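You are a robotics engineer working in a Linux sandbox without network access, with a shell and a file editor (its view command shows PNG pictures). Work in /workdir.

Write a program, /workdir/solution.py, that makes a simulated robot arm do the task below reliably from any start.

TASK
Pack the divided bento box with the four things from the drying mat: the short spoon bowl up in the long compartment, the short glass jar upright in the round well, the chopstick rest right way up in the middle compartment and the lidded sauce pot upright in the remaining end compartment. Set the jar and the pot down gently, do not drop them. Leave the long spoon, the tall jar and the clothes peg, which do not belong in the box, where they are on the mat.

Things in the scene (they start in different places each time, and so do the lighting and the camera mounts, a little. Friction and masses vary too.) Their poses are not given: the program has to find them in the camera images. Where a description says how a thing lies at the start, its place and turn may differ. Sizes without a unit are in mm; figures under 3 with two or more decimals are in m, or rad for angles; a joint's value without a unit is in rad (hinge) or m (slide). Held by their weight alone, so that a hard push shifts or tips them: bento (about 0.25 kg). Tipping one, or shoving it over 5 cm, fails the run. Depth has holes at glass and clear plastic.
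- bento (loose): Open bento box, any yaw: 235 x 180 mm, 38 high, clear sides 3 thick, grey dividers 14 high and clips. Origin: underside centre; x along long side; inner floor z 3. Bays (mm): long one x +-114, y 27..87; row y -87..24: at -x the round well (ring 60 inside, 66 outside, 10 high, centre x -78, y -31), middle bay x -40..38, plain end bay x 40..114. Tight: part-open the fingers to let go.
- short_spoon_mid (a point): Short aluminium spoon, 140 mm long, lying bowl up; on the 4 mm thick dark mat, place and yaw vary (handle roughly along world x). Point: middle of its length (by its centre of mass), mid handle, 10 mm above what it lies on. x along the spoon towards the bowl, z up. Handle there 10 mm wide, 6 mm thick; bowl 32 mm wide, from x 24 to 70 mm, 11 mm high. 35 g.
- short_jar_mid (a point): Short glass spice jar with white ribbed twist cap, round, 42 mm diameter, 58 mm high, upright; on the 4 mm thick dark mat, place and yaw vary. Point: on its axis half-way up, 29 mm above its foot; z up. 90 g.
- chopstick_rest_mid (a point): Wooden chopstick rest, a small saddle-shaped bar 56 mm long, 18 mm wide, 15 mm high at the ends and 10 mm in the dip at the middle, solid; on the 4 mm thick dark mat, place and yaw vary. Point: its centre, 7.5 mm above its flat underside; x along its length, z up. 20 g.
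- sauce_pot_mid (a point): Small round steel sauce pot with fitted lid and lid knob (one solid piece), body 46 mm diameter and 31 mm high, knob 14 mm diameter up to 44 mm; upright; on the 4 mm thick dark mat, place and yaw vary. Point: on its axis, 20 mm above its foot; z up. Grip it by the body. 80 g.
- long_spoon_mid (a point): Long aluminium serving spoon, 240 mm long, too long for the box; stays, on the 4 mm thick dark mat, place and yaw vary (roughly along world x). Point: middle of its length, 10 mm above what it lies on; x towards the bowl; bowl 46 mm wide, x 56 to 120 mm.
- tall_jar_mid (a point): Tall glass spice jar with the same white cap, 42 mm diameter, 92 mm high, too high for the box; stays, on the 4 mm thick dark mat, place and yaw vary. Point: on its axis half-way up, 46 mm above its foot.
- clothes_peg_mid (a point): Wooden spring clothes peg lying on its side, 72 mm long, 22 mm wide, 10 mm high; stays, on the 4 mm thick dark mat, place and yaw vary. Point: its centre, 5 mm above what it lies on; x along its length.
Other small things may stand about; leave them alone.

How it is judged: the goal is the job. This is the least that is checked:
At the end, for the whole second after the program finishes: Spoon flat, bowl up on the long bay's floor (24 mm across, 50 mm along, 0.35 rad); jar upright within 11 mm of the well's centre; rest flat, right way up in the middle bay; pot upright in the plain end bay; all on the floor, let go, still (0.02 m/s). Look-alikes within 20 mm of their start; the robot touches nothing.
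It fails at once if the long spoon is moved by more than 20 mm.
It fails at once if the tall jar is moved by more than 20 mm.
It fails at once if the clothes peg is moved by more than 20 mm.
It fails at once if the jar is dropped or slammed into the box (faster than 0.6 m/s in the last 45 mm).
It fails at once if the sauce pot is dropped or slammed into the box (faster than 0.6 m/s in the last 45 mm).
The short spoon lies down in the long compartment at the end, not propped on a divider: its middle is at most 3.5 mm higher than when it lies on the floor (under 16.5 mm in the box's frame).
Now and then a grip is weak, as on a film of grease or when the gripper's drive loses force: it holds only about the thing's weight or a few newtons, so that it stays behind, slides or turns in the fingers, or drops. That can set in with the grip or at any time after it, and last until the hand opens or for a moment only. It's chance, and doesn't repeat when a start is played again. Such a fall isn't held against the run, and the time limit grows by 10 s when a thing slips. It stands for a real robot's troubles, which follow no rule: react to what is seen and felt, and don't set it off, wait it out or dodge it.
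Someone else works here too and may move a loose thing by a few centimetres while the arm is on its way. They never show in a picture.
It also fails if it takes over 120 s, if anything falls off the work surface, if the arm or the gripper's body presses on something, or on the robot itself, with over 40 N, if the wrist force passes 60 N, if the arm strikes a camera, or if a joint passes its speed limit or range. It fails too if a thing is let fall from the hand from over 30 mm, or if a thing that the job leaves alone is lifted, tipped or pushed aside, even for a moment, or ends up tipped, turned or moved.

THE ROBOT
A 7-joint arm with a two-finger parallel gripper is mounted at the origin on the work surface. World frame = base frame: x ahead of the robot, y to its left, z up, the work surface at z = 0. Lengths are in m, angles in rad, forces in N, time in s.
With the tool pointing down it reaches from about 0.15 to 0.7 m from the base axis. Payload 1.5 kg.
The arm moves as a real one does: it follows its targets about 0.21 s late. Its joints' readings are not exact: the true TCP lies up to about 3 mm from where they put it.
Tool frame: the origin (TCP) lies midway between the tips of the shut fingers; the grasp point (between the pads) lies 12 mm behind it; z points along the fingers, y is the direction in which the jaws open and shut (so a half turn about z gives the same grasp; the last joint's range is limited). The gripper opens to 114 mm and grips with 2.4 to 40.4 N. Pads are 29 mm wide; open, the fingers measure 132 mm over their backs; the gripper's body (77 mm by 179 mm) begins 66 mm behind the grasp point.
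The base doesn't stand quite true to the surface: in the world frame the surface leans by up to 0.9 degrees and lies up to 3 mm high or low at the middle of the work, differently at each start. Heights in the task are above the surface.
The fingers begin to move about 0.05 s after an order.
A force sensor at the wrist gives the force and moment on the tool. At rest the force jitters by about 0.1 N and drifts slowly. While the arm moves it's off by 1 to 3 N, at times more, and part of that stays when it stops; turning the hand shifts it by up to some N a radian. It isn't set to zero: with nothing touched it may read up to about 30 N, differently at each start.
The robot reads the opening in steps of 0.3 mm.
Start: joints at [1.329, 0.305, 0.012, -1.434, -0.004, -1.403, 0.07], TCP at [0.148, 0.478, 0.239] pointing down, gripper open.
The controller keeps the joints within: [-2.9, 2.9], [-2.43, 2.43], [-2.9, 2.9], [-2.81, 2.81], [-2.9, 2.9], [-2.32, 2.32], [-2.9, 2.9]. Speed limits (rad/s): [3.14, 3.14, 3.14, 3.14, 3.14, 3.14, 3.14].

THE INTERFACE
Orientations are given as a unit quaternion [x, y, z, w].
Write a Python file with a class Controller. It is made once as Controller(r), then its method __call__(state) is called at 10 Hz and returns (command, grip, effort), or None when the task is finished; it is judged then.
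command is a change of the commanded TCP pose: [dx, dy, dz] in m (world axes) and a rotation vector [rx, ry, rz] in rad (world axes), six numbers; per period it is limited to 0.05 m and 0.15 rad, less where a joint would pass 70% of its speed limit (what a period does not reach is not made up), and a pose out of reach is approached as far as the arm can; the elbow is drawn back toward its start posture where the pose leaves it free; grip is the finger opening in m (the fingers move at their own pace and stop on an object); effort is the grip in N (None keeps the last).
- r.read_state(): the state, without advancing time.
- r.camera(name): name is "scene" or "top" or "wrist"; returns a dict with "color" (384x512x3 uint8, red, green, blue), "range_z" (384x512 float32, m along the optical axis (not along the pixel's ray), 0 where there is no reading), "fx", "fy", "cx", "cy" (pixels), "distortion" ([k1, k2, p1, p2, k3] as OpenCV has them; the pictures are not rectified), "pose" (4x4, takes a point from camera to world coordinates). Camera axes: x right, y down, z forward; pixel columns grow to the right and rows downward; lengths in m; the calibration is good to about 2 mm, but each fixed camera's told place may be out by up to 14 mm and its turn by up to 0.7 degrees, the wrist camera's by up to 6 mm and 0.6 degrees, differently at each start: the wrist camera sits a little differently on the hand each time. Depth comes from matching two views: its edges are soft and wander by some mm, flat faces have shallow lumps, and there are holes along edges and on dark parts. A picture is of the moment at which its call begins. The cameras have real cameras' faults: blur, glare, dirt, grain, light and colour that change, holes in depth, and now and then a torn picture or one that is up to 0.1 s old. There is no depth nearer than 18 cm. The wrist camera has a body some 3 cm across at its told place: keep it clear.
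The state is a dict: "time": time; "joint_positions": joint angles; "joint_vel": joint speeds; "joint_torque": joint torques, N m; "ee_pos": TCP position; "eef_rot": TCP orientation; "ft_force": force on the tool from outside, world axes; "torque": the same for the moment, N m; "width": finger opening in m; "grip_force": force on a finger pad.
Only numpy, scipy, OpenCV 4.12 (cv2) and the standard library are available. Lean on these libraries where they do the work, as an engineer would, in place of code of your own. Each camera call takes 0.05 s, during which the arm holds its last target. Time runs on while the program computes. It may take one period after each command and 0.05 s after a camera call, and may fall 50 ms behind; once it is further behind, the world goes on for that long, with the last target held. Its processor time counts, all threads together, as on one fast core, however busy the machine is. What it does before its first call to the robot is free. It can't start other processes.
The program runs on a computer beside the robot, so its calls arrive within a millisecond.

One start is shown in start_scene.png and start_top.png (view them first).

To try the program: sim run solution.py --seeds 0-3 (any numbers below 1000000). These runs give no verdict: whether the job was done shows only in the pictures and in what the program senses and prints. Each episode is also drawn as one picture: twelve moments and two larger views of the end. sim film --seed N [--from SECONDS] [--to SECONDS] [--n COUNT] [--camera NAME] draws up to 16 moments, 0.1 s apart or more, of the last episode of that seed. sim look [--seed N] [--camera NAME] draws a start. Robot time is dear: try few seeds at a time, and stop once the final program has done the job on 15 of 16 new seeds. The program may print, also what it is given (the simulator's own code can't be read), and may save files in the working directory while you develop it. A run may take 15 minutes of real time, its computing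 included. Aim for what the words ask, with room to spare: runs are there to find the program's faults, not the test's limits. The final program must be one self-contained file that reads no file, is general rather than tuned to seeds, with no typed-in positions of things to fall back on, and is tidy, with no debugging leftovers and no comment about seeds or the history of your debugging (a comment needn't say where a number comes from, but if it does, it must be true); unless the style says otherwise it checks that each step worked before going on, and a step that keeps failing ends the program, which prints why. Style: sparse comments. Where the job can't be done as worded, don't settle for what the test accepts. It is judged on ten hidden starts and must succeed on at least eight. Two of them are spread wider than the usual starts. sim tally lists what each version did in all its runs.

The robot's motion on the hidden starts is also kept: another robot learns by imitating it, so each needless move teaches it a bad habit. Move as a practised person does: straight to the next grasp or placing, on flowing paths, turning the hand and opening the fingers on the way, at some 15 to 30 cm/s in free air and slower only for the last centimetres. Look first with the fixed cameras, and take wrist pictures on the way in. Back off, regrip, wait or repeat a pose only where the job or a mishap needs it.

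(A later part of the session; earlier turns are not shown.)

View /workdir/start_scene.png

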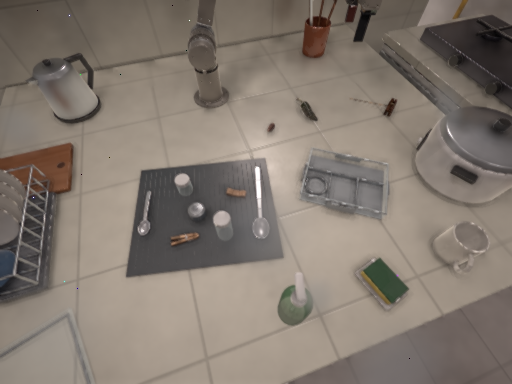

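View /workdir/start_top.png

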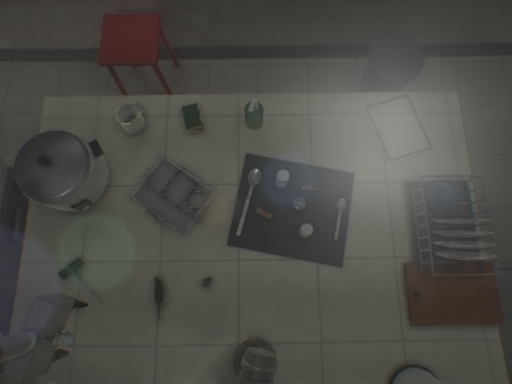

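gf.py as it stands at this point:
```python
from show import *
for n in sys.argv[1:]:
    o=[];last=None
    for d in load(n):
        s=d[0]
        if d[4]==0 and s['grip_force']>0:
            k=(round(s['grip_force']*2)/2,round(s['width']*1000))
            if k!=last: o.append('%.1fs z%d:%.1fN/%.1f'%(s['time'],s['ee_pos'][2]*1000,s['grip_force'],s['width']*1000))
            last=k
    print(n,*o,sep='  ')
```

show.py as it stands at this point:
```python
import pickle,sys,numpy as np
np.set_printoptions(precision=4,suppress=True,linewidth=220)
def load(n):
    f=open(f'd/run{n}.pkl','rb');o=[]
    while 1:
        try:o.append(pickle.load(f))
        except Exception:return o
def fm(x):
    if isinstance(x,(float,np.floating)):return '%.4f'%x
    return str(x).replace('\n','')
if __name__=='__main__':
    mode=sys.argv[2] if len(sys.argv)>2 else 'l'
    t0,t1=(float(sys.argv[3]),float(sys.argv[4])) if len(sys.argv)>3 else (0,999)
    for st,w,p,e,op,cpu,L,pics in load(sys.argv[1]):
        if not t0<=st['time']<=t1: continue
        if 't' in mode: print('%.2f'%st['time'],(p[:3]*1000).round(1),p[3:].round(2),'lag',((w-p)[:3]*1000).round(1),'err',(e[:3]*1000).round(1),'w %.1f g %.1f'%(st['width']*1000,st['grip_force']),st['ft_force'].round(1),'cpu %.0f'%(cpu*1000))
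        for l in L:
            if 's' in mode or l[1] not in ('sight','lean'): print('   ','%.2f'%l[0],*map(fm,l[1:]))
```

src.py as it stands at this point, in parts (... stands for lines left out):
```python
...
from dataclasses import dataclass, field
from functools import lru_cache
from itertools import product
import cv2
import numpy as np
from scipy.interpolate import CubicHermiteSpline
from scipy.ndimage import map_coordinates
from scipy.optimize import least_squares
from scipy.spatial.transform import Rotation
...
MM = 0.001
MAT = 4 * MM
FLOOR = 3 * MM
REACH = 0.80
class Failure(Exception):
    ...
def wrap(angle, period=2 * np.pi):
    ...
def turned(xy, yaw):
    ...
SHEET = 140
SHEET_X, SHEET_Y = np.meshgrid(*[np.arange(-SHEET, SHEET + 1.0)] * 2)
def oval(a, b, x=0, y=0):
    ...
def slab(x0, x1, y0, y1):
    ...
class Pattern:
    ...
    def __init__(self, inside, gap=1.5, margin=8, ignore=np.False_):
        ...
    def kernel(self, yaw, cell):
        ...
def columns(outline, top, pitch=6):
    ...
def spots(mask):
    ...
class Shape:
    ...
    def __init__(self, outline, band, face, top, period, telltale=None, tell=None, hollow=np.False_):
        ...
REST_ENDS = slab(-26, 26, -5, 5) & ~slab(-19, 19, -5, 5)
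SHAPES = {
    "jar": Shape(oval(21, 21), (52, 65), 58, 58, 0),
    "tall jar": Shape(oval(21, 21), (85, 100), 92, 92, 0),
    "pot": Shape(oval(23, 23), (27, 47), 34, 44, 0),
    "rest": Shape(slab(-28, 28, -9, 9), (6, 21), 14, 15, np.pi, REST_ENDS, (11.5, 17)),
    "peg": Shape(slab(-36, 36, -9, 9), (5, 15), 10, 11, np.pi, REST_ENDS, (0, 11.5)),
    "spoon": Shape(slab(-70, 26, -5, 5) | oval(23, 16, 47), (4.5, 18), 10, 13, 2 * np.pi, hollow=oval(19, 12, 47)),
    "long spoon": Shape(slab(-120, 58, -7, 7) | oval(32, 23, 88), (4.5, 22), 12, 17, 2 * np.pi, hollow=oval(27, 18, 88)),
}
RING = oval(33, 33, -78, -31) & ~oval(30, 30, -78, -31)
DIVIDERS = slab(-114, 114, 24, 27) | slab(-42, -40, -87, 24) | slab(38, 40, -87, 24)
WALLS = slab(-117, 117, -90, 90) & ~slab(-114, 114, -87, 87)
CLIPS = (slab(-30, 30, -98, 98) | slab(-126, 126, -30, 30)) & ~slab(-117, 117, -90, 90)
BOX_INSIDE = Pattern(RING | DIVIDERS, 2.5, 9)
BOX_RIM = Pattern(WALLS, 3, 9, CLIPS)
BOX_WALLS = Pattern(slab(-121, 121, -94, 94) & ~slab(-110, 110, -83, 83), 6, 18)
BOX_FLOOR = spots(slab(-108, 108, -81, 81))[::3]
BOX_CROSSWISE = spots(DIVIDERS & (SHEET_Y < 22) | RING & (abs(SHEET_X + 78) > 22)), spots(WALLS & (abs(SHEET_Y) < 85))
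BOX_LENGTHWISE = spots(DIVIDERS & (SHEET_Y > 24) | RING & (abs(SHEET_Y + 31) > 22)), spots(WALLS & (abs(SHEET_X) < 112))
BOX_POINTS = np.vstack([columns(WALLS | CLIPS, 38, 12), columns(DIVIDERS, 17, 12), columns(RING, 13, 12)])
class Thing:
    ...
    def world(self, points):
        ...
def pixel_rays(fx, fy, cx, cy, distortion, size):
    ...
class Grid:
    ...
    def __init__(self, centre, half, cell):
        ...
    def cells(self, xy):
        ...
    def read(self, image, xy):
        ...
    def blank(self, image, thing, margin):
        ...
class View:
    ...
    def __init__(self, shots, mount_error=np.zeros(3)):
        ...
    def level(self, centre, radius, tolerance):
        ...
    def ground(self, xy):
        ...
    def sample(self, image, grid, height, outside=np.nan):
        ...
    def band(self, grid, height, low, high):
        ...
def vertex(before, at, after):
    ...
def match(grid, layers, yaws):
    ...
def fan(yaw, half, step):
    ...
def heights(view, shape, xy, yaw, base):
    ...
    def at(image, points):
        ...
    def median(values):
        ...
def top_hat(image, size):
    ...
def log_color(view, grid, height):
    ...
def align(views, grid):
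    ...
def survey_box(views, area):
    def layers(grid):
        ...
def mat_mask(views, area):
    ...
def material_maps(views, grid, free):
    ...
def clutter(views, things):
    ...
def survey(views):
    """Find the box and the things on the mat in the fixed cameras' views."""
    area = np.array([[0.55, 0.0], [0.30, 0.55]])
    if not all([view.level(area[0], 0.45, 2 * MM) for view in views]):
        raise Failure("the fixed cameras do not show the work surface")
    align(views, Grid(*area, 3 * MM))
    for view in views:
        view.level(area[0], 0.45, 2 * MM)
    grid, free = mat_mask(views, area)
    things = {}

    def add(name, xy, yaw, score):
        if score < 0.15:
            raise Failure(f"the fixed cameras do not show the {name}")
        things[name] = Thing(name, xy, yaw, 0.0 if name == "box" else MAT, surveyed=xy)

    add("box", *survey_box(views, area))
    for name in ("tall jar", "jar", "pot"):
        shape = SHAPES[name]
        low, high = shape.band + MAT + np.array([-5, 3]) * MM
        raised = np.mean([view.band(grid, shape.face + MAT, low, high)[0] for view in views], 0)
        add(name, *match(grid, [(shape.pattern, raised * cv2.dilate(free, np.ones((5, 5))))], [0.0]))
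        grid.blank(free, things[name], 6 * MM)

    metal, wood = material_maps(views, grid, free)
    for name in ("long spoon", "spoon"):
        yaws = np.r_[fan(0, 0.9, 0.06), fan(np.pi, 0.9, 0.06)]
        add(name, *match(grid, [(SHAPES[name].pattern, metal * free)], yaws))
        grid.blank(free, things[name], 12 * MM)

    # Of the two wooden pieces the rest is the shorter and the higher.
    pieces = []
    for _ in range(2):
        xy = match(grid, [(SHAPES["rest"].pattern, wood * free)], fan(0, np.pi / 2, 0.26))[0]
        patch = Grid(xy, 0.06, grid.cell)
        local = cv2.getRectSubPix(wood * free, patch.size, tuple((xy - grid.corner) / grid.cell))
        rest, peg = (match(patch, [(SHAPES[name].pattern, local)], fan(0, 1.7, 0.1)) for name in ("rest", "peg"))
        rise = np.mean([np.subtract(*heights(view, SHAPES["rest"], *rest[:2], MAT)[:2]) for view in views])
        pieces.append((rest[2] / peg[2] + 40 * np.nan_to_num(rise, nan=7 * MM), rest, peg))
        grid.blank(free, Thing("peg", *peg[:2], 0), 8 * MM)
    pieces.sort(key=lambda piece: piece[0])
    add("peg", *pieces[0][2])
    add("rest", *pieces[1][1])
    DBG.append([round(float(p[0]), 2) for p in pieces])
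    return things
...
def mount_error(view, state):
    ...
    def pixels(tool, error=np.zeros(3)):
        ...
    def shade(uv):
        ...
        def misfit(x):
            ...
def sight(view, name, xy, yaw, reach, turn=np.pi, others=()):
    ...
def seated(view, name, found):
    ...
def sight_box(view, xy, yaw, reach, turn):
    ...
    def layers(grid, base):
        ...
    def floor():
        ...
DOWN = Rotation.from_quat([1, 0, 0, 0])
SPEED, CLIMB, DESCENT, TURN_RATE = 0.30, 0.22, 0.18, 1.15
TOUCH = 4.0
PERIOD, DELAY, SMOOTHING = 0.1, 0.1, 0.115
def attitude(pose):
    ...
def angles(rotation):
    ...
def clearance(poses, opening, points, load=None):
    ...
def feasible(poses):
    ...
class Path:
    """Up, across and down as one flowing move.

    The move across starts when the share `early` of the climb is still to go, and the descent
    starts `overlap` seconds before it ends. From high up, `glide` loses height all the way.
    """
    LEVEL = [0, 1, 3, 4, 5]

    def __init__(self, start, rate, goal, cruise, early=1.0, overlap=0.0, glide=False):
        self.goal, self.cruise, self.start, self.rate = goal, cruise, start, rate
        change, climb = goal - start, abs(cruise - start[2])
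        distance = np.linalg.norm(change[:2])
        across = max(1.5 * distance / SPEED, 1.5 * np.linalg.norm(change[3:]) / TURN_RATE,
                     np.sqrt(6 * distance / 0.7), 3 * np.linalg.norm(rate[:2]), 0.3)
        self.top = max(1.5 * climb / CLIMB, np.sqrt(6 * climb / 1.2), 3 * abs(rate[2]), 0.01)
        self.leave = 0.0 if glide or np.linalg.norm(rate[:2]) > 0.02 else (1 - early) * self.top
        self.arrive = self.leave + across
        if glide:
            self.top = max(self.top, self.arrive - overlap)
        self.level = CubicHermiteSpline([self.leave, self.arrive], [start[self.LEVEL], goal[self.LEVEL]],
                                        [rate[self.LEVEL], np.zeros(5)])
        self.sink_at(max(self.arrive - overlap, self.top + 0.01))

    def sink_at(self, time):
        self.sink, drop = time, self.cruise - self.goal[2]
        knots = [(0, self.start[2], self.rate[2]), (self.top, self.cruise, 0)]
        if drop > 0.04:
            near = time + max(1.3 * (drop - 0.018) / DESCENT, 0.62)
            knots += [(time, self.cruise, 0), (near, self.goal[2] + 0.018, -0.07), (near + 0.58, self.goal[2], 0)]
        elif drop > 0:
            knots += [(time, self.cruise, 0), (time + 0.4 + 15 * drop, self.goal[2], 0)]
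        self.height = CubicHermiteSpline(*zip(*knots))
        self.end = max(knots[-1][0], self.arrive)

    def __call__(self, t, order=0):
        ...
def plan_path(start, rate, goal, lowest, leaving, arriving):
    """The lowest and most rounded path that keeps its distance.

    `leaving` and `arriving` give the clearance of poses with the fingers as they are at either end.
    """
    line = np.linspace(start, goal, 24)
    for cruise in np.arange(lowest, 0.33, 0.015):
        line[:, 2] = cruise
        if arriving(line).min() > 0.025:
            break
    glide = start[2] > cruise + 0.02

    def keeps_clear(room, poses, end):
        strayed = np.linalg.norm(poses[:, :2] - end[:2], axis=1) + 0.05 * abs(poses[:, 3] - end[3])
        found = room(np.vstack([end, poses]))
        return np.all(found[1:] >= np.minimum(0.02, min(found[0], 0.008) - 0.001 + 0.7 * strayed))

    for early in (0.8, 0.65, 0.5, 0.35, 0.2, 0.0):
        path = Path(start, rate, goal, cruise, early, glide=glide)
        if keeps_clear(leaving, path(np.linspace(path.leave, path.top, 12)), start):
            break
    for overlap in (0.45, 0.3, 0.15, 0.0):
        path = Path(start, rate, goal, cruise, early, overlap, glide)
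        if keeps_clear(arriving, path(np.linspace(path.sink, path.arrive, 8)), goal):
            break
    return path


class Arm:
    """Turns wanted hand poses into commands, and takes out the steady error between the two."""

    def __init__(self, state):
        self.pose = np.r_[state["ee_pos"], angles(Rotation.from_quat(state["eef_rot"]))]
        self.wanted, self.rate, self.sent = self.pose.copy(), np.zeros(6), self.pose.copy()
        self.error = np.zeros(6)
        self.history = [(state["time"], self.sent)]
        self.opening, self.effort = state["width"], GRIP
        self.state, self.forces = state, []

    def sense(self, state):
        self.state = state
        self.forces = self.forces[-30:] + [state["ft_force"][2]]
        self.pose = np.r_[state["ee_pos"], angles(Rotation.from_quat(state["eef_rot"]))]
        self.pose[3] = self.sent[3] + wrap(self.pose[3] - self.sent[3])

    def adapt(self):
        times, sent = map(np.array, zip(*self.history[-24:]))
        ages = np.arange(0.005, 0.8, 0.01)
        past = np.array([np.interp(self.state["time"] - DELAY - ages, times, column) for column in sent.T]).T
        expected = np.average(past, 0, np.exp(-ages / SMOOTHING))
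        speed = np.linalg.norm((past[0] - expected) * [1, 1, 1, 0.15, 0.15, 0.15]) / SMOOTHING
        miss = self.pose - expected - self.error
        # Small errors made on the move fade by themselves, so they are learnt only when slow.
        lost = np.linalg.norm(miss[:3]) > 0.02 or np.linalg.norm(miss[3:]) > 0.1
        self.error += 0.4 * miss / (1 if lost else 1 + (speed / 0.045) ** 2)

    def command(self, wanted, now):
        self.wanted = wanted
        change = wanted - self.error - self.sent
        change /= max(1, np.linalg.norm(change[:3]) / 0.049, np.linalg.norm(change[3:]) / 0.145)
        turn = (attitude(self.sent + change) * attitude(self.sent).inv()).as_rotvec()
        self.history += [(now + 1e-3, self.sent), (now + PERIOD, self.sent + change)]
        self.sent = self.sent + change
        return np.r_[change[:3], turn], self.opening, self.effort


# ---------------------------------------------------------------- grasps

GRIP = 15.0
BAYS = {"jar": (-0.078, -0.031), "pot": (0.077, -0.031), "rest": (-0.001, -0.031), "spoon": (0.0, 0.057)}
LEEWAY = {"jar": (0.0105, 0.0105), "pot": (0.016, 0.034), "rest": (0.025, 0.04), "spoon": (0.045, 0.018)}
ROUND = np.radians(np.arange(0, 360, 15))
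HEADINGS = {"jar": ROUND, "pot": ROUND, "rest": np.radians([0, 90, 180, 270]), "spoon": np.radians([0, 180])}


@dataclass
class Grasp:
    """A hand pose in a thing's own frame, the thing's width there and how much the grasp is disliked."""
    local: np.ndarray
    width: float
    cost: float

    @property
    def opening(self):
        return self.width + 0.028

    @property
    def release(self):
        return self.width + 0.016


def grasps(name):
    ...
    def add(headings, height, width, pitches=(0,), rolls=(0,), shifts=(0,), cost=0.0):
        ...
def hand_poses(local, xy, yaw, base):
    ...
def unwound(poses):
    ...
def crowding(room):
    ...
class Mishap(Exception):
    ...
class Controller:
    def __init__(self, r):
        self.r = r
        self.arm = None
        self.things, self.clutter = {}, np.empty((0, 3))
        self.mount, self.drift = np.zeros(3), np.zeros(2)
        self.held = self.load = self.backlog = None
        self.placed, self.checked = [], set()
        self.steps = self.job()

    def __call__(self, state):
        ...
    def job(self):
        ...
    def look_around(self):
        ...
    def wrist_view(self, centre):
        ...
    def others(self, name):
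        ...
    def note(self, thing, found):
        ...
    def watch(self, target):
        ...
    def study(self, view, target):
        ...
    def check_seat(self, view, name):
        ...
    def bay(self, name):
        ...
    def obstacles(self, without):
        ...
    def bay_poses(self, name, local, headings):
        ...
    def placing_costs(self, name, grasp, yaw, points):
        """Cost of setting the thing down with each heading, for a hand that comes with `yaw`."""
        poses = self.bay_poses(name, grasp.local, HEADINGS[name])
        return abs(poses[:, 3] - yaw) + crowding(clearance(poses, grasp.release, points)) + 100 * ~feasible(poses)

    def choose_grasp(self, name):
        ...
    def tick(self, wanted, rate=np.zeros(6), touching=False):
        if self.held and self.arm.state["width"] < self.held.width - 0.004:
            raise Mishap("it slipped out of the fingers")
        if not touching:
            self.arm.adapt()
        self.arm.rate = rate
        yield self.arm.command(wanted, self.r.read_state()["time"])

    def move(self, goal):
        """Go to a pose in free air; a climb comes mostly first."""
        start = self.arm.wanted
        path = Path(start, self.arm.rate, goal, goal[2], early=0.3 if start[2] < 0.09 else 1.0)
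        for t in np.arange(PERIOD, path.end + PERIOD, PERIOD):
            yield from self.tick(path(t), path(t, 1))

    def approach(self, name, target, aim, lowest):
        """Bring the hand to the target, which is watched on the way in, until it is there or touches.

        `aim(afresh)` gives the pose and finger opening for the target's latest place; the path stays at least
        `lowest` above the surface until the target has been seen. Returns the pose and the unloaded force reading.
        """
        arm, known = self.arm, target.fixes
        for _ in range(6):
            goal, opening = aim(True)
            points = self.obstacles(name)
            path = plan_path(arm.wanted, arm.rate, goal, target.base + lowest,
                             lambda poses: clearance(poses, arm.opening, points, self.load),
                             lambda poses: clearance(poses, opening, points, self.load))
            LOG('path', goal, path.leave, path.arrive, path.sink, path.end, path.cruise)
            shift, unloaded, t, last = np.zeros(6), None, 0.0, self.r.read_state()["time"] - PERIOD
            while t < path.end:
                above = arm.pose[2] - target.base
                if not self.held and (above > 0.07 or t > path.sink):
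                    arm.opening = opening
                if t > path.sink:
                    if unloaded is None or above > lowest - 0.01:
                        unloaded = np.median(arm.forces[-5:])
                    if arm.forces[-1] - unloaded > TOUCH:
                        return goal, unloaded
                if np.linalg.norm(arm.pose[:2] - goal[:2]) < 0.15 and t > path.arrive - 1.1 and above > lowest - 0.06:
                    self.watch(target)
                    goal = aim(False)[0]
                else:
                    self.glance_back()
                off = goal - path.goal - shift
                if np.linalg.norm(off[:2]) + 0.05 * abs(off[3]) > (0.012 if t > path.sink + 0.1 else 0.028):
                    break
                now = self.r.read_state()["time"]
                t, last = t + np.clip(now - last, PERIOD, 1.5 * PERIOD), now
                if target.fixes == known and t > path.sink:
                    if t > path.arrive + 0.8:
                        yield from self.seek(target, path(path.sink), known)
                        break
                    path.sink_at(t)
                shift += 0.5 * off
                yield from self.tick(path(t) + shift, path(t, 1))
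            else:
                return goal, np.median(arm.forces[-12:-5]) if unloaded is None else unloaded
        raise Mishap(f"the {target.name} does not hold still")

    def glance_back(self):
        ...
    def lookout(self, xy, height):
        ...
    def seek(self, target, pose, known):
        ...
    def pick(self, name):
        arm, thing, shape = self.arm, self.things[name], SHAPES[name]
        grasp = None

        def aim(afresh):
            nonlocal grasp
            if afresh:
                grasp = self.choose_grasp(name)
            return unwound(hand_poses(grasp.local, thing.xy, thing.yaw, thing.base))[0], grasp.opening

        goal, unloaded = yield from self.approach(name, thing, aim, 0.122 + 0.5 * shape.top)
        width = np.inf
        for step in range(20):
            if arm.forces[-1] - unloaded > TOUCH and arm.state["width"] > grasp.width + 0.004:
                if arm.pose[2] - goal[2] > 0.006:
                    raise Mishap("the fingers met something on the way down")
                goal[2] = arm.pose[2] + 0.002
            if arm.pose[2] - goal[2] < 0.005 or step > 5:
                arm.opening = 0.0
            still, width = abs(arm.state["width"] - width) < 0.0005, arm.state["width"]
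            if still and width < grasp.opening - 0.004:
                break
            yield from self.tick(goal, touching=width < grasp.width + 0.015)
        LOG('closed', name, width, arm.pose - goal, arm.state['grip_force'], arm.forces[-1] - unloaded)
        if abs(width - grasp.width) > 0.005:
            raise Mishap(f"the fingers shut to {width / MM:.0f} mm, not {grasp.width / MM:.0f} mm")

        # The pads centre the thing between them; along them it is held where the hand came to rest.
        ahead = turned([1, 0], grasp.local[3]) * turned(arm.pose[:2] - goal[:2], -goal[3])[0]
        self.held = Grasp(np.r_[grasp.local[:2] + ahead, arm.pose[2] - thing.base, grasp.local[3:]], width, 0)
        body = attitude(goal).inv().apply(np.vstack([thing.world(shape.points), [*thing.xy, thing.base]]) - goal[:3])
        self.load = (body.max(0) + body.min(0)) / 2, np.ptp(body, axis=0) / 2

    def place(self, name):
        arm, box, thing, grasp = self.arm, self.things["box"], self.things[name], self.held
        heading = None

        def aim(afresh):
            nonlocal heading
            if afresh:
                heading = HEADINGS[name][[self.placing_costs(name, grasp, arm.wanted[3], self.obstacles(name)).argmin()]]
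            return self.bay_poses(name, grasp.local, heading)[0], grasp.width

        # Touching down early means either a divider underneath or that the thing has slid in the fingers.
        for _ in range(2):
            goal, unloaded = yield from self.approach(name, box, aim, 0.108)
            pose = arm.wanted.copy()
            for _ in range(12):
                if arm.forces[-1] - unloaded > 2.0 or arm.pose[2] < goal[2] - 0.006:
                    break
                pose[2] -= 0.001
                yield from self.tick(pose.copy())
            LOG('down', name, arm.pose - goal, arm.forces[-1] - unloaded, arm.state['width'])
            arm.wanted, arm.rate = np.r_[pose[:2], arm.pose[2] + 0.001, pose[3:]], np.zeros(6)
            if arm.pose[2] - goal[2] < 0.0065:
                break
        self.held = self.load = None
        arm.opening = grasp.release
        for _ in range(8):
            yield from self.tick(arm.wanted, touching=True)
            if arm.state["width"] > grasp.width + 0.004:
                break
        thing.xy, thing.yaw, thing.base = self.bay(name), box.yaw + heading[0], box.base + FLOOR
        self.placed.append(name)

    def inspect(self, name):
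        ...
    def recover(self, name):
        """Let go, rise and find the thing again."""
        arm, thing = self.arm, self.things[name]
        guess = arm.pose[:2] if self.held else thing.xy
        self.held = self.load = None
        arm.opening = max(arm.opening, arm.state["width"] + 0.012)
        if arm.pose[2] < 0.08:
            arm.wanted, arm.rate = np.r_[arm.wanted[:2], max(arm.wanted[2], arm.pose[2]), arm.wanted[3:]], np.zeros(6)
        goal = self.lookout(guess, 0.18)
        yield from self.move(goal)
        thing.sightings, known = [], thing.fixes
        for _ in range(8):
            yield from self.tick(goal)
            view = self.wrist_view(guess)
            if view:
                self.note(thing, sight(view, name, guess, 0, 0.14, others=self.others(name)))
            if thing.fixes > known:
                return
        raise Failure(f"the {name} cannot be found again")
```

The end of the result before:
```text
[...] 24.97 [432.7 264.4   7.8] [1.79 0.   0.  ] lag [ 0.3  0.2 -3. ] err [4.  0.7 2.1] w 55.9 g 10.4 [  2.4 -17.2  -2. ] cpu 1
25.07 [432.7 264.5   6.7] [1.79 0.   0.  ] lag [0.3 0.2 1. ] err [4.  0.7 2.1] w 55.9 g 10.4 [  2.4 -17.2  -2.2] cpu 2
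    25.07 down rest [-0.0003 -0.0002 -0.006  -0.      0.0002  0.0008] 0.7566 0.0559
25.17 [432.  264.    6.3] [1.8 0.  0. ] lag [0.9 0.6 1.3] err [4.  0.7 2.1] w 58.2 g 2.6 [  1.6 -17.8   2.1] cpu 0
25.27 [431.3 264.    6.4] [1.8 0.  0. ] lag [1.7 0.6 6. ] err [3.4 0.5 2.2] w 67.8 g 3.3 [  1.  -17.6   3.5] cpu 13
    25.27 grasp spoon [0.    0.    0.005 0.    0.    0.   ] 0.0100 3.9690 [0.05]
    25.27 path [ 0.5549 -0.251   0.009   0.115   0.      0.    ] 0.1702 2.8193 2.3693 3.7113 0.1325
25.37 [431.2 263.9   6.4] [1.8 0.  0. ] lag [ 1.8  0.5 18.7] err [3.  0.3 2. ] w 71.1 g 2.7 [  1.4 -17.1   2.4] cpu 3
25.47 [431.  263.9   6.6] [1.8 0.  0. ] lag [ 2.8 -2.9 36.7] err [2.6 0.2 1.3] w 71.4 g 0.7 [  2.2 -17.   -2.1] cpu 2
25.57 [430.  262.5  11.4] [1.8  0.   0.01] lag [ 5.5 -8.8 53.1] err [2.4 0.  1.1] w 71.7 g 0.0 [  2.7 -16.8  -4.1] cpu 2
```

```bash
cd /workdir; python3 - <<'E'
s=open('src.py').read()
def rep(a,b):
    global s
    assert s.count(a)>=1,a
    s=s.replace(a,b)
rep("overlap=0.0, glide=False):","overlap=0.0, glide=False, wary=False):")
rep("self.goal, self.cruise, self.start, self.rate = goal, cruise, start, rate","self.goal, self.cruise, self.start, self.rate, self.wary = goal, cruise, start, rate, wary")
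rep(", wary=False):","):");rep(", self.wary = goal, cruise, start, rate, wary"," = goal, cruise, start, rate")
rep('''    def sink_at(self, time):
''','''    def sink_at(self, time, wary=False):
        """Start the descent at `time`; a wary one is slow over a longer stretch."""
''')
rep('''        if drop > 0.04:
            near = time + max(1.3 * (drop - 0.018) / DESCENT, 0.62)
            knots += [(time, self.cruise, 0), (near, self.goal[2] + 0.018, -0.07), (near + 0.58, self.goal[2], 0)]''','''        last, speed = (0.032, 0.05) if wary else (0.018, 0.07)
        if drop > last + 0.02:
            near = time + max(1.3 * (drop - last) / DESCENT, 0.62)
            knots += [(time, self.cruise, 0), (near, self.goal[2] + last, -speed),
                      (near + 2.2 * last / speed, self.goal[2], 0)]''')
rep('''                    path.sink_at(t)
''','''                    path.sink_at(t, wary)
''')
rep('''                above = arm.pose[2] - target.base
''','''                above = arm.pose[2] - target.base
                wary = self.held is not None and self.weakest < 0.9 * GRIP
                if wary and t < path.sink:
                    path.sink_at(path.sink, wary)
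''')
rep("def approach(self, name, target, aim, lowest):","def approach(self, name, target, aim, lowest, touch=TOUCH):")
rep('''unloaded > TOUCH:
                        return''','''unloaded > touch:
                        return''')
rep('''        if self.held and self.arm.state["width"] < self.held.width - 0.004:
            raise Mishap("it slipped out of the fingers")
''','''        if self.held:
            yield from self.mind_grip()
''')
rep('''    def move(self, goal):''','''    def mind_grip(self):
        """Notice a lost thing; a grip that fails right at the lift is answered by setting the thing back."""
        arm, force = self.arm, self.arm.state["grip_force"]
        self.weakest = min(self.weakest, force)
        if arm.state["width"] < self.held.width - 0.004:
            raise Mishap("it slipped out of the fingers")
        if force < 0.35 * GRIP and self.taken is not None and np.linalg.norm((arm.pose - self.taken)[:3]) < 0.02:
            self.held = None
            yield from self.set_back()
            raise Mishap("the grip was too weak to lift it")

    def set_back(self):
        arm = self.arm
        unloaded = min(arm.forces[-2:])
        for step in range(15):
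            pose = self.taken.copy()
            pose[2] = max(pose[2], arm.pose[2] - 0.012) if step else arm.pose[2]
            yield from self.tick(pose, touching=True)
            if step > 2 and (arm.pose[2] < self.taken[2] + 0.004 or arm.forces[-1] - unloaded > TOUCH):
                break
        yield from self.let_go(arm.state["width"])

    def let_go(self, width):
        arm = self.arm
        self.held = self.load = None
        arm.opening = width + RELEASE
        pose = np.r_[arm.wanted[:2], arm.pose[2] + 0.001, arm.wanted[3:]]
        for _ in range(8):
            yield from self.tick(pose, touching=True)
            if arm.state["width"] > width + 0.004:
                break

    def move(self, goal):''')
rep('''
    @property
    def release(self):
        return self.width + 0.016
''','');rep("grasp.release, points","grasp.width + RELEASE, points");rep("GRIP = 15.0","GRIP = 15.0\nRELEASE = 0.016")
a=s.index("        for _ in range(2):\n            goal, unloaded = yield from self.approach(name, box");b=s.index("        thing.xy, thing.yaw, thing.base = self.bay(name)")
s=s[:a]+'''        for touch in (TOUCH, 10.0):
            goal, unloaded = yield from self.approach(name, box, aim, 0.108, touch)
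            pose, deepest = arm.wanted.copy(), goal[2] - min(0.006, 0.6 * grasp.local[2])
            for _ in range(12):
                if arm.forces[-1] - unloaded > 2.0 or arm.pose[2] < deepest:
                    break
                pose[2] -= 0.001
                yield from self.tick(pose.copy())
            LOG('down', name, arm.pose - goal, arm.forces[-1] - unloaded, arm.state['width'])
            if arm.pose[2] - goal[2] < 0.0065:
                break
            arm.halt()
        yield from self.let_go(grasp.width)
'''+s[b:]
rep('''    def command(self, wanted, now):''','''    def halt(self):
        """Give up whatever the hand still has to sink."""
        self.wanted, self.rate = np.r_[self.wanted[:2], max(self.wanted[2], self.pose[2]), self.wanted[3:]], np.zeros(6)

    def command(self, wanted, now):''')
rep('''            arm.wanted, arm.rate = np.r_[arm.wanted[:2], max(arm.wanted[2], arm.pose[2]), arm.wanted[3:]], np.zeros(6)
''','''            arm.halt()
''')
rep("self.held = self.load = self.backlog = None","self.held = self.load = self.taken = self.backlog = None\n        self.weakest = GRIP")
rep('''        body = attitude(goal).inv().apply(np.vstack([thing.world(shape.points), [*thing.xy, thing.base]]) - goal[:3])
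''','''        self.taken, self.weakest = goal.copy(), GRIP
        sagging = [*thing.xy, thing.base - 0.25 * shape.top]
        body = attitude(goal).inv().apply(np.vstack([thing.world(shape.points), sagging]) - goal[:3])
''')
rep("arm.state[\"width\"] + 0.012)","arm.state[\"width\"] + 0.012, 0.06 if arm.pose[2] > 0.08 else 0)")
open('src.py','w').write(s)
E
cat > drop.py <<'E'

_Dev=Controller
class Controller(_Dev):
    done=False;since=None
    def __call__(s,st):
        o=super().__call__(st)
        if o is None: return None
        if not hasattr(s,'which'):
            rg=np.random.default_rng(_tm.time_ns());s.which=int(rg.integers(WHICH0,WHICH1));s.delay=rg.uniform(.8,2.4);print('drop',s.which,s.delay)
        if s.held and len(s.placed)==s.which and not s.done:
            s.since=s.since or st['time']
            if st['time']>s.since+s.delay:
                s.done=True;s.k=0
        if s.done and s.k<2:
            s.k+=1;return o[0],st['width']+.02,o[2]
        return o
E
cat > rund.sh <<'E'
#!/bin/bash
cd /workdir; cat src.py devtail.py ${4:-drop.py} | sed "s/WHICH0/$2/;s/WHICH1/$3/" > devd.py
sim run devd.py --seeds $1 > out.txt; grep -v FILE out.txt
awk '/^seed [0-9]+:/{s=$2; sub(":","",s)} /FILE/{print "mv",$2 ".pkl","d/run" s ".pkl"}' out.txt | sh
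E
chmod +x rund.sh; ./rund.sh 10-13 0 2
```

```text
seed 10: ran (17.08 s, 0.23 s of it while the program computed)
  peaks (forces smoothed over 0.04 s; joint_speed as a share of its limit): {'wrist_N': 8.0, 'joint_speed': 0.19}
  printed:
    drop 1 1.53401320275532
    The pot: it slipped out of the fingers.
    Stopped: the pot cannot be found again.
seed 11: ran (51.98 s, 0.17 s of it while the program computed)
  peaks (forces smoothed over 0.04 s; joint_speed as a share of its limit): {'wrist_N': 6.7, 'joint_speed': 0.4}
  printed:
    drop 0 1.8848662691497247
    The jar: the grip was too weak to lift it.
    The jar: the grip was too weak to lift it.
    The rest: the grip was too weak to lift it.
    All four things are packed.
seed 12: ran (41.11 s, 0.21 s of it while the program computed)
  peaks (forces smoothed over 0.04 s; joint_speed as a share of its limit): {'wrist_N': 8.22, 'joint_speed': 0.24}
  printed:
    drop 0 1.6317707490561193
    The jar: it slipped out of the fingers.
    All four things are packed.
seed 13: stopped at 45.85 s: the program stopped with an error, or used up its computing time (45.85 s, 0.25 s of it while the program computed)
  peaks (forces smoothed over 0.04 s; joint_speed as a share of its limit): {'wrist_N': 9.41, 'joint_speed': 0.41}; upsets: ['bento was moved 32 mm at 2.6 s']
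  printed:
    Traceback (most recent call last):
      File "/workdir/devd.py", line 1172, in __call__
        o=super().__call__(st)
      File "/workdir/devd.py", line 1165, in __call__
        _pk.dump((st,a.wanted.copy(),a.pose.copy(),a.error.copy(),a.opening,_tm.process_time()-t,[tuple(repr(x) if isinstance(x,(Grasp,Thing)) else x for x in l) for l in _L],s.r.pics),s.fh);s.fh.flush();_L.clear();s.r.pics=[]
        ~~~~~~~~^^^^^^^^^^^^^^^^^^^^^^^^^^^^^^^^^^^^^^^^^^^^^^^^^^^^^^^^^^^^^^^^^^^^^^^^^^^^^^^^^^^^^^^^^^^^^^^^^^^^^^^^^^^^^^^^^^^^^^^^^^^^^^^^^^^^^^^^^^^^^^^^^^^^^^^^^^^^^^^^^^^^^^^^^^^^^^
    OSError: [Errno 27] File too large
    drop 1 0.8624851960680289
    The pot: it slipped out of the fingers.
    The pot: it does not sit properly in its bay.
seed 10 drawn, picture: /workdir/pics/film_52_10.png
seed 11 drawn, picture: /workdir/pics/film_52_11.png
seed 12 drawn, picture: /workdir/pics/film_52_12.png
seed 13 drawn, picture: /workdir/pics/film_52_13.png
4 run
```

View /workdir/pics/film_52_10.png

View /workdir/pics/film_52_13.png

```bash
cd /workdir; python3 gf.py 10 11 12 13; python3 show.py 11 l | cut -c1-140 | head -40; python3 show.py 13 s | grep -e pot -e path| cut -c1-130 | tail -70;  python3 show.py 10 ts 13.5 | cut -c1-130 2>/dev/null; python3 show.py 10 ts 13.5 18 | cut -c1-130
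```

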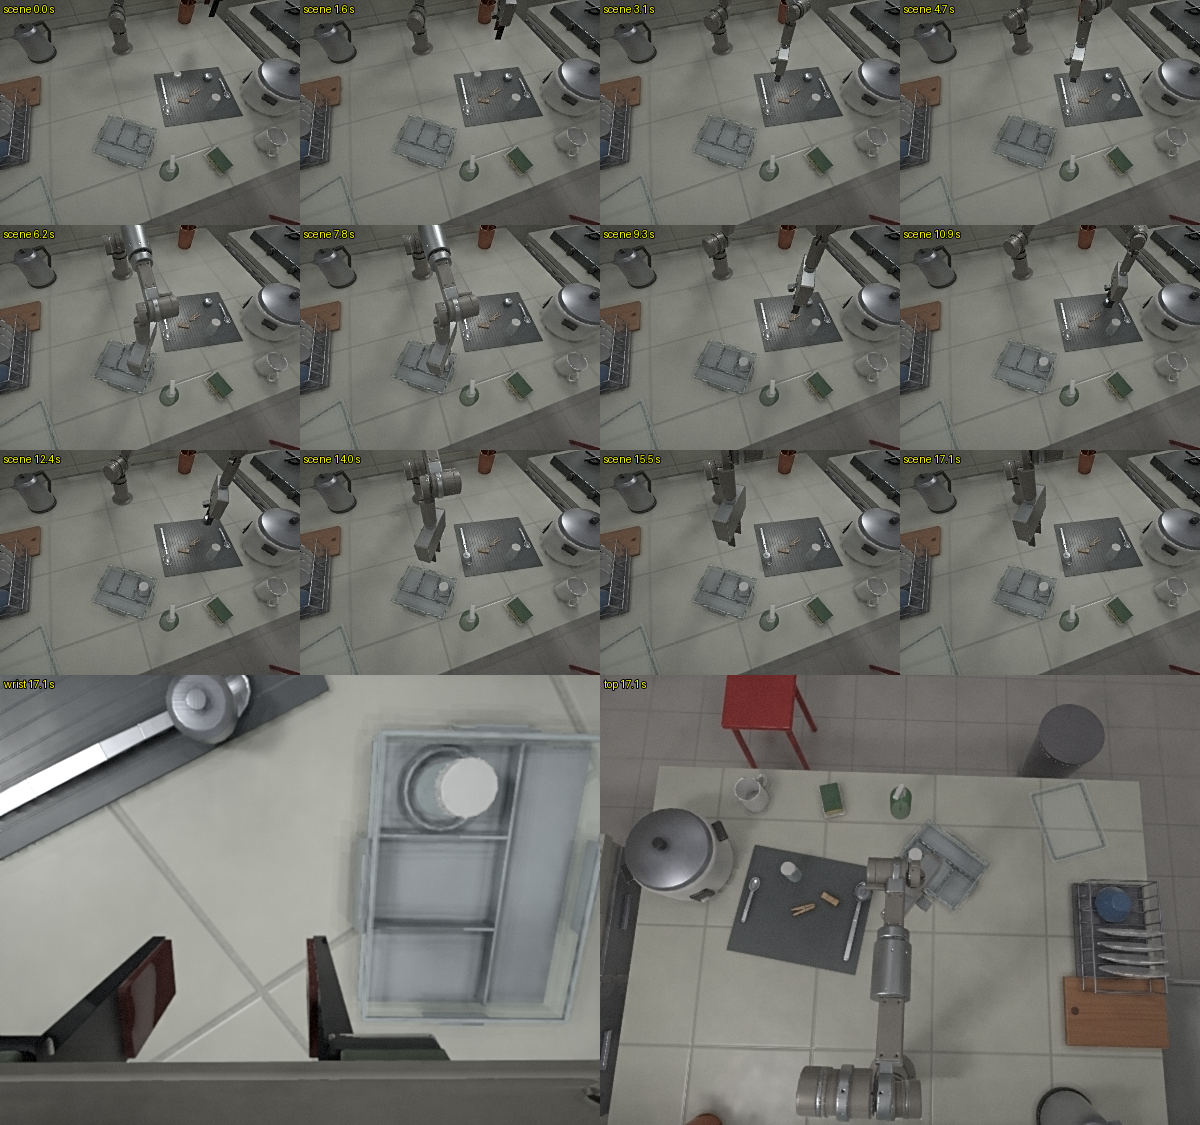

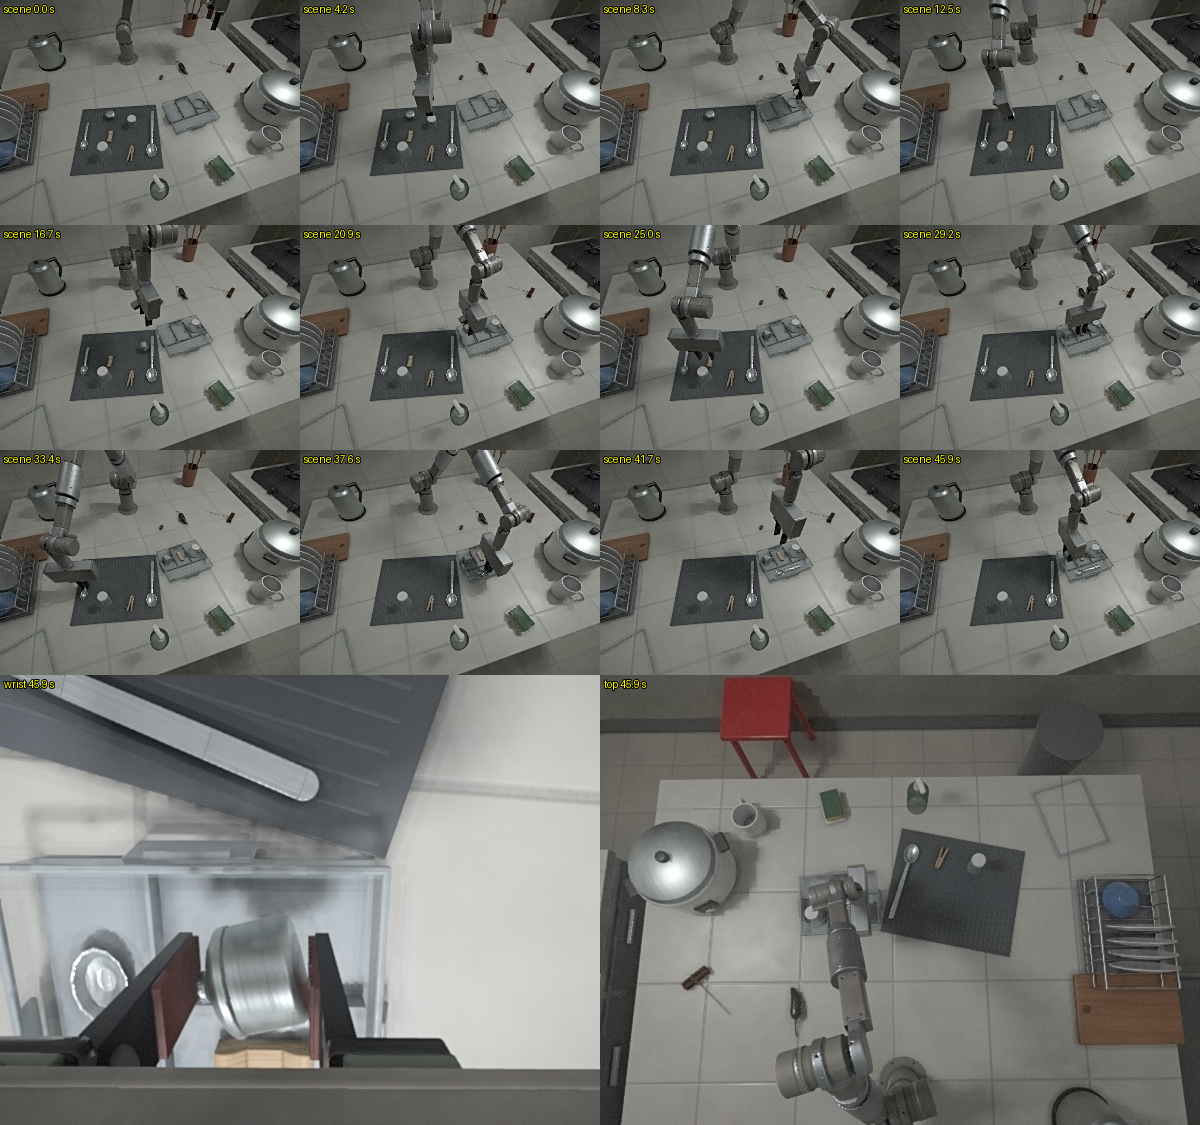

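```text
10  3.7s z40:15.0N/41.8  11.5s z24:15.0N/45.7
11  4.9s z32:15.0N/41.8  5.1s z30:2.1N/41.8  5.2s z30:1.6N/42.1  9.5s z32:15.0N/41.8  21.5s z15:15.0N/45.7  29.7s z5:15.0N/17.8  29.9s z5:1.5N/18.1  30.0s z5:0.7N/18.1  34.6s z6:15.0N/17.8  43.3s z6:15.0N/9.9  45.0s z140:8.4N/9.9  45.1s z140:15.0N/9.2
12  5.9s z35:15.0N/41.8  20.1s z20:15.0N/45.7  21.0s z104:4.9N/45.7  21.1s z108:15.0N/45.4  27.7s z14:15.0N/17.8  34.7s z9:15.0N/9.9  34.9s z7:13.5N/9.9
13  5.8s z33:15.0N/41.8  13.4s z18:15.0N/45.7  19.1s z18:0.1N/50.7  19.2s z18:14.2N/48.4  26.0s z6:15.0N/17.8  27.9s z114:15.0N/17.4  33.2s z9:15.0N/9.9  44.2s z18:0.0N/50.7  44.3s z18:14.4N/47.0
    0.57 mount [array([-0.0028, -0.0033, -0.0048]), array([-0.0028, -0.0033, -0.0047])]
    0.57 grasp jar [0.     0.     0.029  1.0472 0.     0.    ] 0.0420 0.9285 [0.0151]
    0.57 path [0.6374 0.1374 0.033  1.0472 0.     0.    ] 0.0000 2.9910 2.5510 3.8678 0.1550
    5.03 closed jar 0.0418 [-0.      0.0002  0.0002 -0.0003  0.0006  0.0005] 14.9903 3.8561
    5.03 path [ 0.5033 -0.2464  0.0322  0.1927  0.      0.    ] 0.1650 2.2618 1.8118 3.1198 0.1530
    7.42 grasp jar [0.     0.     0.029  1.0472 0.     0.    ] 0.0420 0.6903 [0.0154]
    7.42 path [0.6531 0.1441 0.0319 1.0472 0.     0.    ] 0.0000 0.6477 0.3715 1.6883 0.1539
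    9.62 closed jar 0.0418 [-0.0003 -0.0002  0.0002 -0.0006  0.0019 -0.0005] 14.9913 0.8352
    9.62 path [ 0.5026 -0.247   0.0322  0.1927  0.      0.    ] 0.1652 2.2619 1.8119 3.1200 0.1530
    12.03 grasp jar [0.     0.     0.029  1.0472 0.     0.    ] 0.0420 0.6897 [0.0155]
    12.03 path [0.6534 0.1443 0.0318 1.0472 0.     0.    ] 0.0000 0.6545 0.3719 1.6887 0.1538
    14.22 closed jar 0.0418 [-0.0003  0.0002  0.0002  0.0004  0.0006  0.0003] 14.9874 0.2588
    14.22 path [ 0.5031 -0.2473  0.0322  0.1927  0.      0.    ] 0.1653 2.2633 1.8133 3.1216 0.1530
    17.98 down jar [-0.0002  0.     -0.0023  0.0004  0.0009  0.0003] 3.0591 0.0418
    18.18 grasp pot [0.     0.     0.013  0.7854 0.     0.    ] 0.0460 1.3327 [0.0125]
    18.18 path [0.5272 0.0933 0.0152 0.7854 0.     0.    ] 0.2700 1.9895 1.5395 2.9213 0.1462
    21.62 closed pot 0.0457 [-0.0006  0.0001  0.0001  0.0005  0.0001 -0.0001] 15.0005 2.5294
    21.62 path [ 0.3521 -0.2786  0.0183  0.1863  0.      0.    ] 0.1376 2.1870 1.7370 2.9227 0.1101
    23.38 seat jar [ 0.0003 -0.0021] -0.0002 True
    24.98 down pot [ 0.0006  0.0006 -0.0009  0.0016  0.0008  0.0005] 6.4284 0.0457
    25.18 grasp rest [0.     0.     0.0045 0.     0.     0.    ] 0.0180 1.4555 [0.05]
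    25.18 path [ 0.4388  0.2574  0.0085 -0.6149  0.      0.    ] 0.2793 2.9983 2.5483 3.8868 0.1335
    25.93 seat pot [-0.0018 -0.0005] -0.0006 True
    29.82 closed rest 0.0178 [-0.0004  0.      0.0001  0.0017 -0.     -0.0005] 15.0000 1.9023
    29.82 path [ 0.4261 -0.264   0.0078  0.1938  0.      0.    ] 0.1431 2.7182 2.2682 3.4539 0.1082
    32.33 grasp rest [0.     0.     0.0045 0.     0.     0.    ] 0.0180 0.6731 [0.05]
    32.33 path [ 0.4408  0.2497  0.0058 -0.6119  0.      0.    ] 0.0000 0.6459 0.5062 1.8447 0.1308
    34.73 closed rest 0.0178 [-0.0001  0.0002  0.0003  0.0002 -0.      0.0001] 15.0000 1.1233
    34.73 path [ 0.4262 -0.264   0.0079  0.1938  0.      0.    ] 0.1431 2.7104 2.2604 3.4461 0.1082
    38.52 down rest [-0.0001  0.0002 -0.0004 -0.0022  0.001   0.0014] 4.2913 0.0178
    38.73 grasp spoon [0.    0.    0.005 0.    0.    0.   ] 0.0100 1.8518 [0.0316]
    38.73 path [ 0.5824  0.3369  0.009  -0.2155  0.      0.    ] 0.1690 3.2717 2.8217 4.1494 0.1325
    39.67 seat rest [-0.0008  0.0002] 0.0002 True
    43.42 closed spoon 0.0099 [-0.0003  0.0002  0.0002  0.0013  0.0001 -0.0003] 14.9976 0.8409
    43.42 path [ 0.4427 -0.3505  0.0084  0.191   0.      0.    ] 0.1798 3.6762 3.2262 4.5996 0.1382
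    48.58 down spoon [-0.0002 -0.0002  0.0037 -0.0005  0.0009  0.0003] 5.1085 0.0092
    49.83 seat spoon [0.0004 0.001 ] 0.0004 True
    38.85 sight pot [0.4981 0.108 ] 0.3483 0.8230 0.9691 0.0422 0.0056
    38.85 lean pot [-0.2081  0.009   0.0404] 0.0424
    38.85 seat pot [ 0.0009 -0.0012] 0.0001 False
    38.85 lean pot [-0.2081  0.009   0.0404] 0.0424
    39.00 sight pot [0.4975 0.1082] 0.3483 0.8335 0.9596 0.0420 0.0058
    39.00 lean pot [-0.2455 -0.021   0.0404] 0.0422
    39.00 seat pot [ 0.0007 -0.0017] 0.0002 False
    39.00 lean pot [-0.2455 -0.021   0.0404] 0.0422
    39.15 sight pot [0.4983 0.1082] 0.3483 0.8013 0.9620 0.0417 0.0058
    39.15 lean pot [-0.2484 -0.0708  0.04  ] 0.0418
    39.15 seat pot [ 0.0012 -0.001 ] 0.0002 False
    39.15 lean pot [-0.2484 -0.0708  0.04  ] 0.0418
    39.90 sight pot [0.4983 0.1086] 0.3483 0.8261 0.9050 0.0421 0.0059
    39.90 lean pot [-0.2031 -0.0677  0.0406] 0.0422
    39.90 seat pot [ 0.0009 -0.0008] 0.0003 False
    39.90 lean pot [-0.2031 -0.0677  0.0406] 0.0422
    40.05 sight pot [0.4981 0.1083] 0.3483 0.8157 0.9026 0.0424 0.0055
    40.05 lean pot [-0.1441 -0.0178  0.0412] 0.0427
    40.05 seat pot [ 0.0012 -0.    ] 0.0001 False
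    40.05 lean pot [-0.1441 -0.0178  0.0412] 0.0427
    40.20 sight pot [0.4983 0.1086] 0.3483 0.7615 0.8931 0.0425 0.0055
    40.20 lean pot [-0.1354  0.0071  0.0413] 0.0429
    40.20 seat pot [0.001  0.0005] 0.0000 False
    40.20 lean pot [-0.1354  0.0071  0.0413] 0.0429
    40.35 sight pot [0.4986 0.1081] 0.3483 0.7798 0.8907 0.0423 0.0055
    40.35 lean pot [-0.1149  0.0144  0.041 ] 0.0427
    40.35 seat pot [0.0012 0.0013] 0.0002 False
    40.35 lean pot [-0.1149  0.0144  0.041 ] 0.0427
    40.50 sight pot [0.4986 0.1079] 0.3483 0.7835 0.9002 0.0423 0.0055
    40.50 lean pot [-0.1275  0.0153  0.0412] 0.0426
    40.50 seat pot [0.0017 0.0013] 0.0000 False
    40.50 lean pot [-0.1275  0.0153  0.0412] 0.0426
    40.65 sight pot [0.4986 0.108 ] 0.3483 0.7749 0.8741 0.0422 0.0054
    40.65 lean pot [-0.0821  0.0375  0.041 ] 0.0425
    40.65 seat pot [0.0014 0.0014] 0.0002 False
    40.65 lean pot [-0.0821  0.0375  0.041 ] 0.0425
    40.80 sight pot [0.4986 0.1082] 0.3483 0.7841 0.9026 0.0427 0.0054
    40.80 lean pot [-0.0808  0.0451  0.0413] 0.0428
    40.80 seat pot [0.0011 0.0013] 0.0003 False
    40.80 lean pot [-0.0808  0.0451  0.0413] 0.0428
    40.95 sight pot [0.4986 0.108 ] 0.3483 0.7706 0.8622 0.0423 0.0055
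    40.95 lean pot [-0.0748  0.0506  0.0411] 0.0427
    40.95 seat pot [0.0013 0.0014] 0.0005 False
    40.95 lean pot [-0.0748  0.0506  0.0411] 0.0427
    41.10 sight pot [0.4982 0.108 ] 0.3483 0.7299 0.8361 0.0420 0.0055
    41.10 lean pot [-0.0793  0.0377  0.0407] 0.0422
    41.10 seat pot [0.0013 0.0012] 0.0004 False
    41.10 lean pot [-0.0793  0.0377  0.0407] 0.0422
    41.25 sight pot [0.4983 0.108 ] 0.3483 0.8020 0.9050 0.0421 0.0054
    41.25 lean pot [-0.0822  0.0682  0.041 ] 0.0425
    41.25 seat pot [0.0016 0.0014] 0.0003 False
    41.25 lean pot [-0.0822  0.0682  0.041 ] 0.0425
    41.40 sight pot [0.4984 0.1081] 0.3483 0.7847 0.9097 0.0425 0.0054
    41.40 lean pot [-0.0684  0.0586  0.0409] 0.0427
    41.40 seat pot [0.0016 0.0014] 0.0003 False
    41.40 lean pot [-0.0684  0.0586  0.0409] 0.0427
    41.95 sight pot [0.4984 0.1079] 0.0000 0.7541 0.8836 0.0424 0.0054
    42.10 sight pot [0.4983 0.1078] 0.0000 0.7582 0.8884 0.0423 0.0055
    42.10 grasp pot [0.     0.     0.013  4.4506 0.     0.    ] 0.0460 1.6022 [0.0075]
    42.10 path [ 0.4983  0.1078  0.0185 -1.4843  0.      0.    ] 0.0000 0.6672 0.4008 1.7826 0.1495
    42.15 sight pot [0.4983 0.1078] 0.3483 0.7832 0.9002 0.0425 0.0054
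    42.30 sight pot [0.4984 0.1081] 0.3483 0.7119 0.8527 0.0422 0.0054
    42.45 sight pot [0.4981 0.1078] 0.3483 0.7898 0.8907 0.0423 0.0055
    42.60 sight pot [0.4979 0.1078] 0.3483 0.7128 0.8527 0.0424 0.0055
    42.75 sight pot [0.498  0.1075] 0.3483 0.7776 0.9192 0.0426 0.0054
    42.90 sight pot [0.4983 0.1072] 0.3483 0.7659 0.9002 0.0420 0.0055
    43.05 sight pot [0.4983 0.107 ] 0.3483 0.7920 0.9121 0.0424 0.0052
    43.20 sight pot [0.4984 0.1068] 0.3483 0.8052 0.9097 0.0429 0.0050
    44.40 closed pot 0.0470 [0.0008 0.0006 0.0002 0.0003 0.0011 0.0026] 14.3697 0.4521
    44.40 path [ 0.4968  0.1102  0.0184 -1.4969  0.      0.    ] 0.1356 0.4356 0.6879 1.8736 0.1101
13.58 [505.4  62.5 114.4] [0.99 0.   0.  ] lag [ 22.6 -84.4  -3.1] err [ 3.8 -0.9  1.6] w 55.6 g 0.0 [ 4.8 23.4 14.3] cpu 3
13.68 [512.7  34.6 114.7] [ 0.99 -0.    0.  ] lag [ 21.7 -81.9  -3.5] err [ 3.8 -1.   1.7] w 44.7 g 0.0 [ 4.2 24.6 14.2] cpu 2
13.78 [519.4   7.3 114.8] [ 0.98 -0.    0.  ] lag [ 17.6 -72.5   1.8] err [ 3.8 -1.   1.7] w 33.2 g 0.0 [ 4.4 23.8 13.9] cpu 4
13.88 [525.9 -19.  114.9] [ 0.98 -0.    0.  ] lag [  7.8 -52.7  14.8] err [ 3.8 -1.   1.7] w 30.3 g 0.0 [ 4.8 24.6 13. ] cpu 1
13.98 [531.9 -44.1 116.9] [ 0.97 -0.   -0.  ] lag [ -5.5 -25.7  29.9] err [ 3.8 -1.1  1.8] w 40.1 g 0.0 [ 4.7 24.8 13.3] cpu 1
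14.08 [531.9 -61.3 122.8] [ 0.96 -0.   -0.  ] lag [-15.2  -1.1  40.8] err [ 3.7 -1.2  1.9] w 51.0 g 0.0 [ 4.3 22.7 14.1] cpu 2
14.18 [529.  -67.8 131.6] [0.96 0.   0.  ] lag [-22.4  15.7  44.4] err [ 3.6 -1.3  1.9] w 58.9 g 0.0 [ 5.1 23.2 13. ] cpu 1
14.28 [523.7 -66.9 146.3] [0.96 0.   0.  ] lag [-25.9  24.7  33.7] err [ 3.6 -1.3  1.9] w 59.9 g 0.0 [ 5.4 24.8 14.6] cpu 2
14.38 [517.2 -60.8 162.5] [ 0.96 -0.   -0.  ] lag [-25.   25.5  17.5] err [ 3.6 -1.3  2. ] w 59.9 g 0.0 [ 4.  25.  14.5] cpu 2
14.48 [510.3 -52.  173.5] [ 0.96 -0.01 -0.01] lag [-19.2  18.1   6.5] err [ 3.7 -1.3  2.1] w 59.9 g 0.0 [ 5.1 24.2 14.2] cpu 1
14.58 [500.  -41.8 178.1] [ 0.97 -0.    0.  ] lag [-8.9  7.9  1.9] err [ 3.6 -1.2  2.2] w 59.9 g 0.0 [ 4.2 24.2 14.4] cpu 1
14.68 [495.5 -34.6 179.5] [ 0.97 -0.    0.  ] lag [-4.4  0.8  0.5] err [ 3.7 -0.6  2.3] w 59.9 g 0.0 [ 5.  25.3 14.1] cpu 21
14.83 [492.  -33.  179.8] [ 0.97 -0.    0.  ] lag [-1.  -0.9  0.2] err [ 3.6 -0.   2.3] w 59.9 g 0.0 [ 4.8 24.8 13.9] cpu 18
14.98 [491.4 -32.5 179.6] [ 0.97 -0.    0.  ] lag [-0.4 -1.4  0.4] err [3.7 0.3 2.2] w 59.9 g 0.0 [ 4.9 24.7 13.9] cpu 20
15.13 [491.4 -33.1 179.6] [ 0.97 -0.   -0.  ] lag [-0.3 -0.8  0.4] err [3.8 0.4 2.1] w 59.9 g 0.0 [ 5.2 24.6 13.9] cpu 22
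15.28 [491.3 -33.9 179.8] [ 0.97 -0.   -0.  ] lag [-0.3  0.   0.2] err [3.8 0.3 2. ] w 59.9 g 0.0 [ 5.  24.7 14. ] cpu 19
15.43 [491.3 -34.4 179.9] [ 0.97 -0.   -0.  ] lag [-0.3  0.5  0.1] err [3.9 0.1 2. ] w 59.9 g 0.0 [ 4.9 24.5 14.1] cpu 18
15.58 [491.4 -34.5 180. ] [ 0.97 -0.   -0.  ] lag [-0.3  0.6  0. ] err [ 4.  -0.   2.1] w 59.9 g 0.0 [ 4.9 24.5 13.9] cpu 14
15.73 [491.4 -34.4 180. ] [ 0.97 -0.   -0.  ] lag [-0.3  0.5 -0. ] err [ 4.  -0.   2.1] w 59.9 g 0.0 [ 4.9 24.6 14.1] cpu 16
Traceback (most recent call last):
  File "/workdir/show.py", line 13, in <module>
    t0,t1=(float(sys.argv[3]),float(sys.argv[4])) if len(sys.argv)>3 else (0,999)
                                    ~~~~~~~~^^^
IndexError: list index out of range
```

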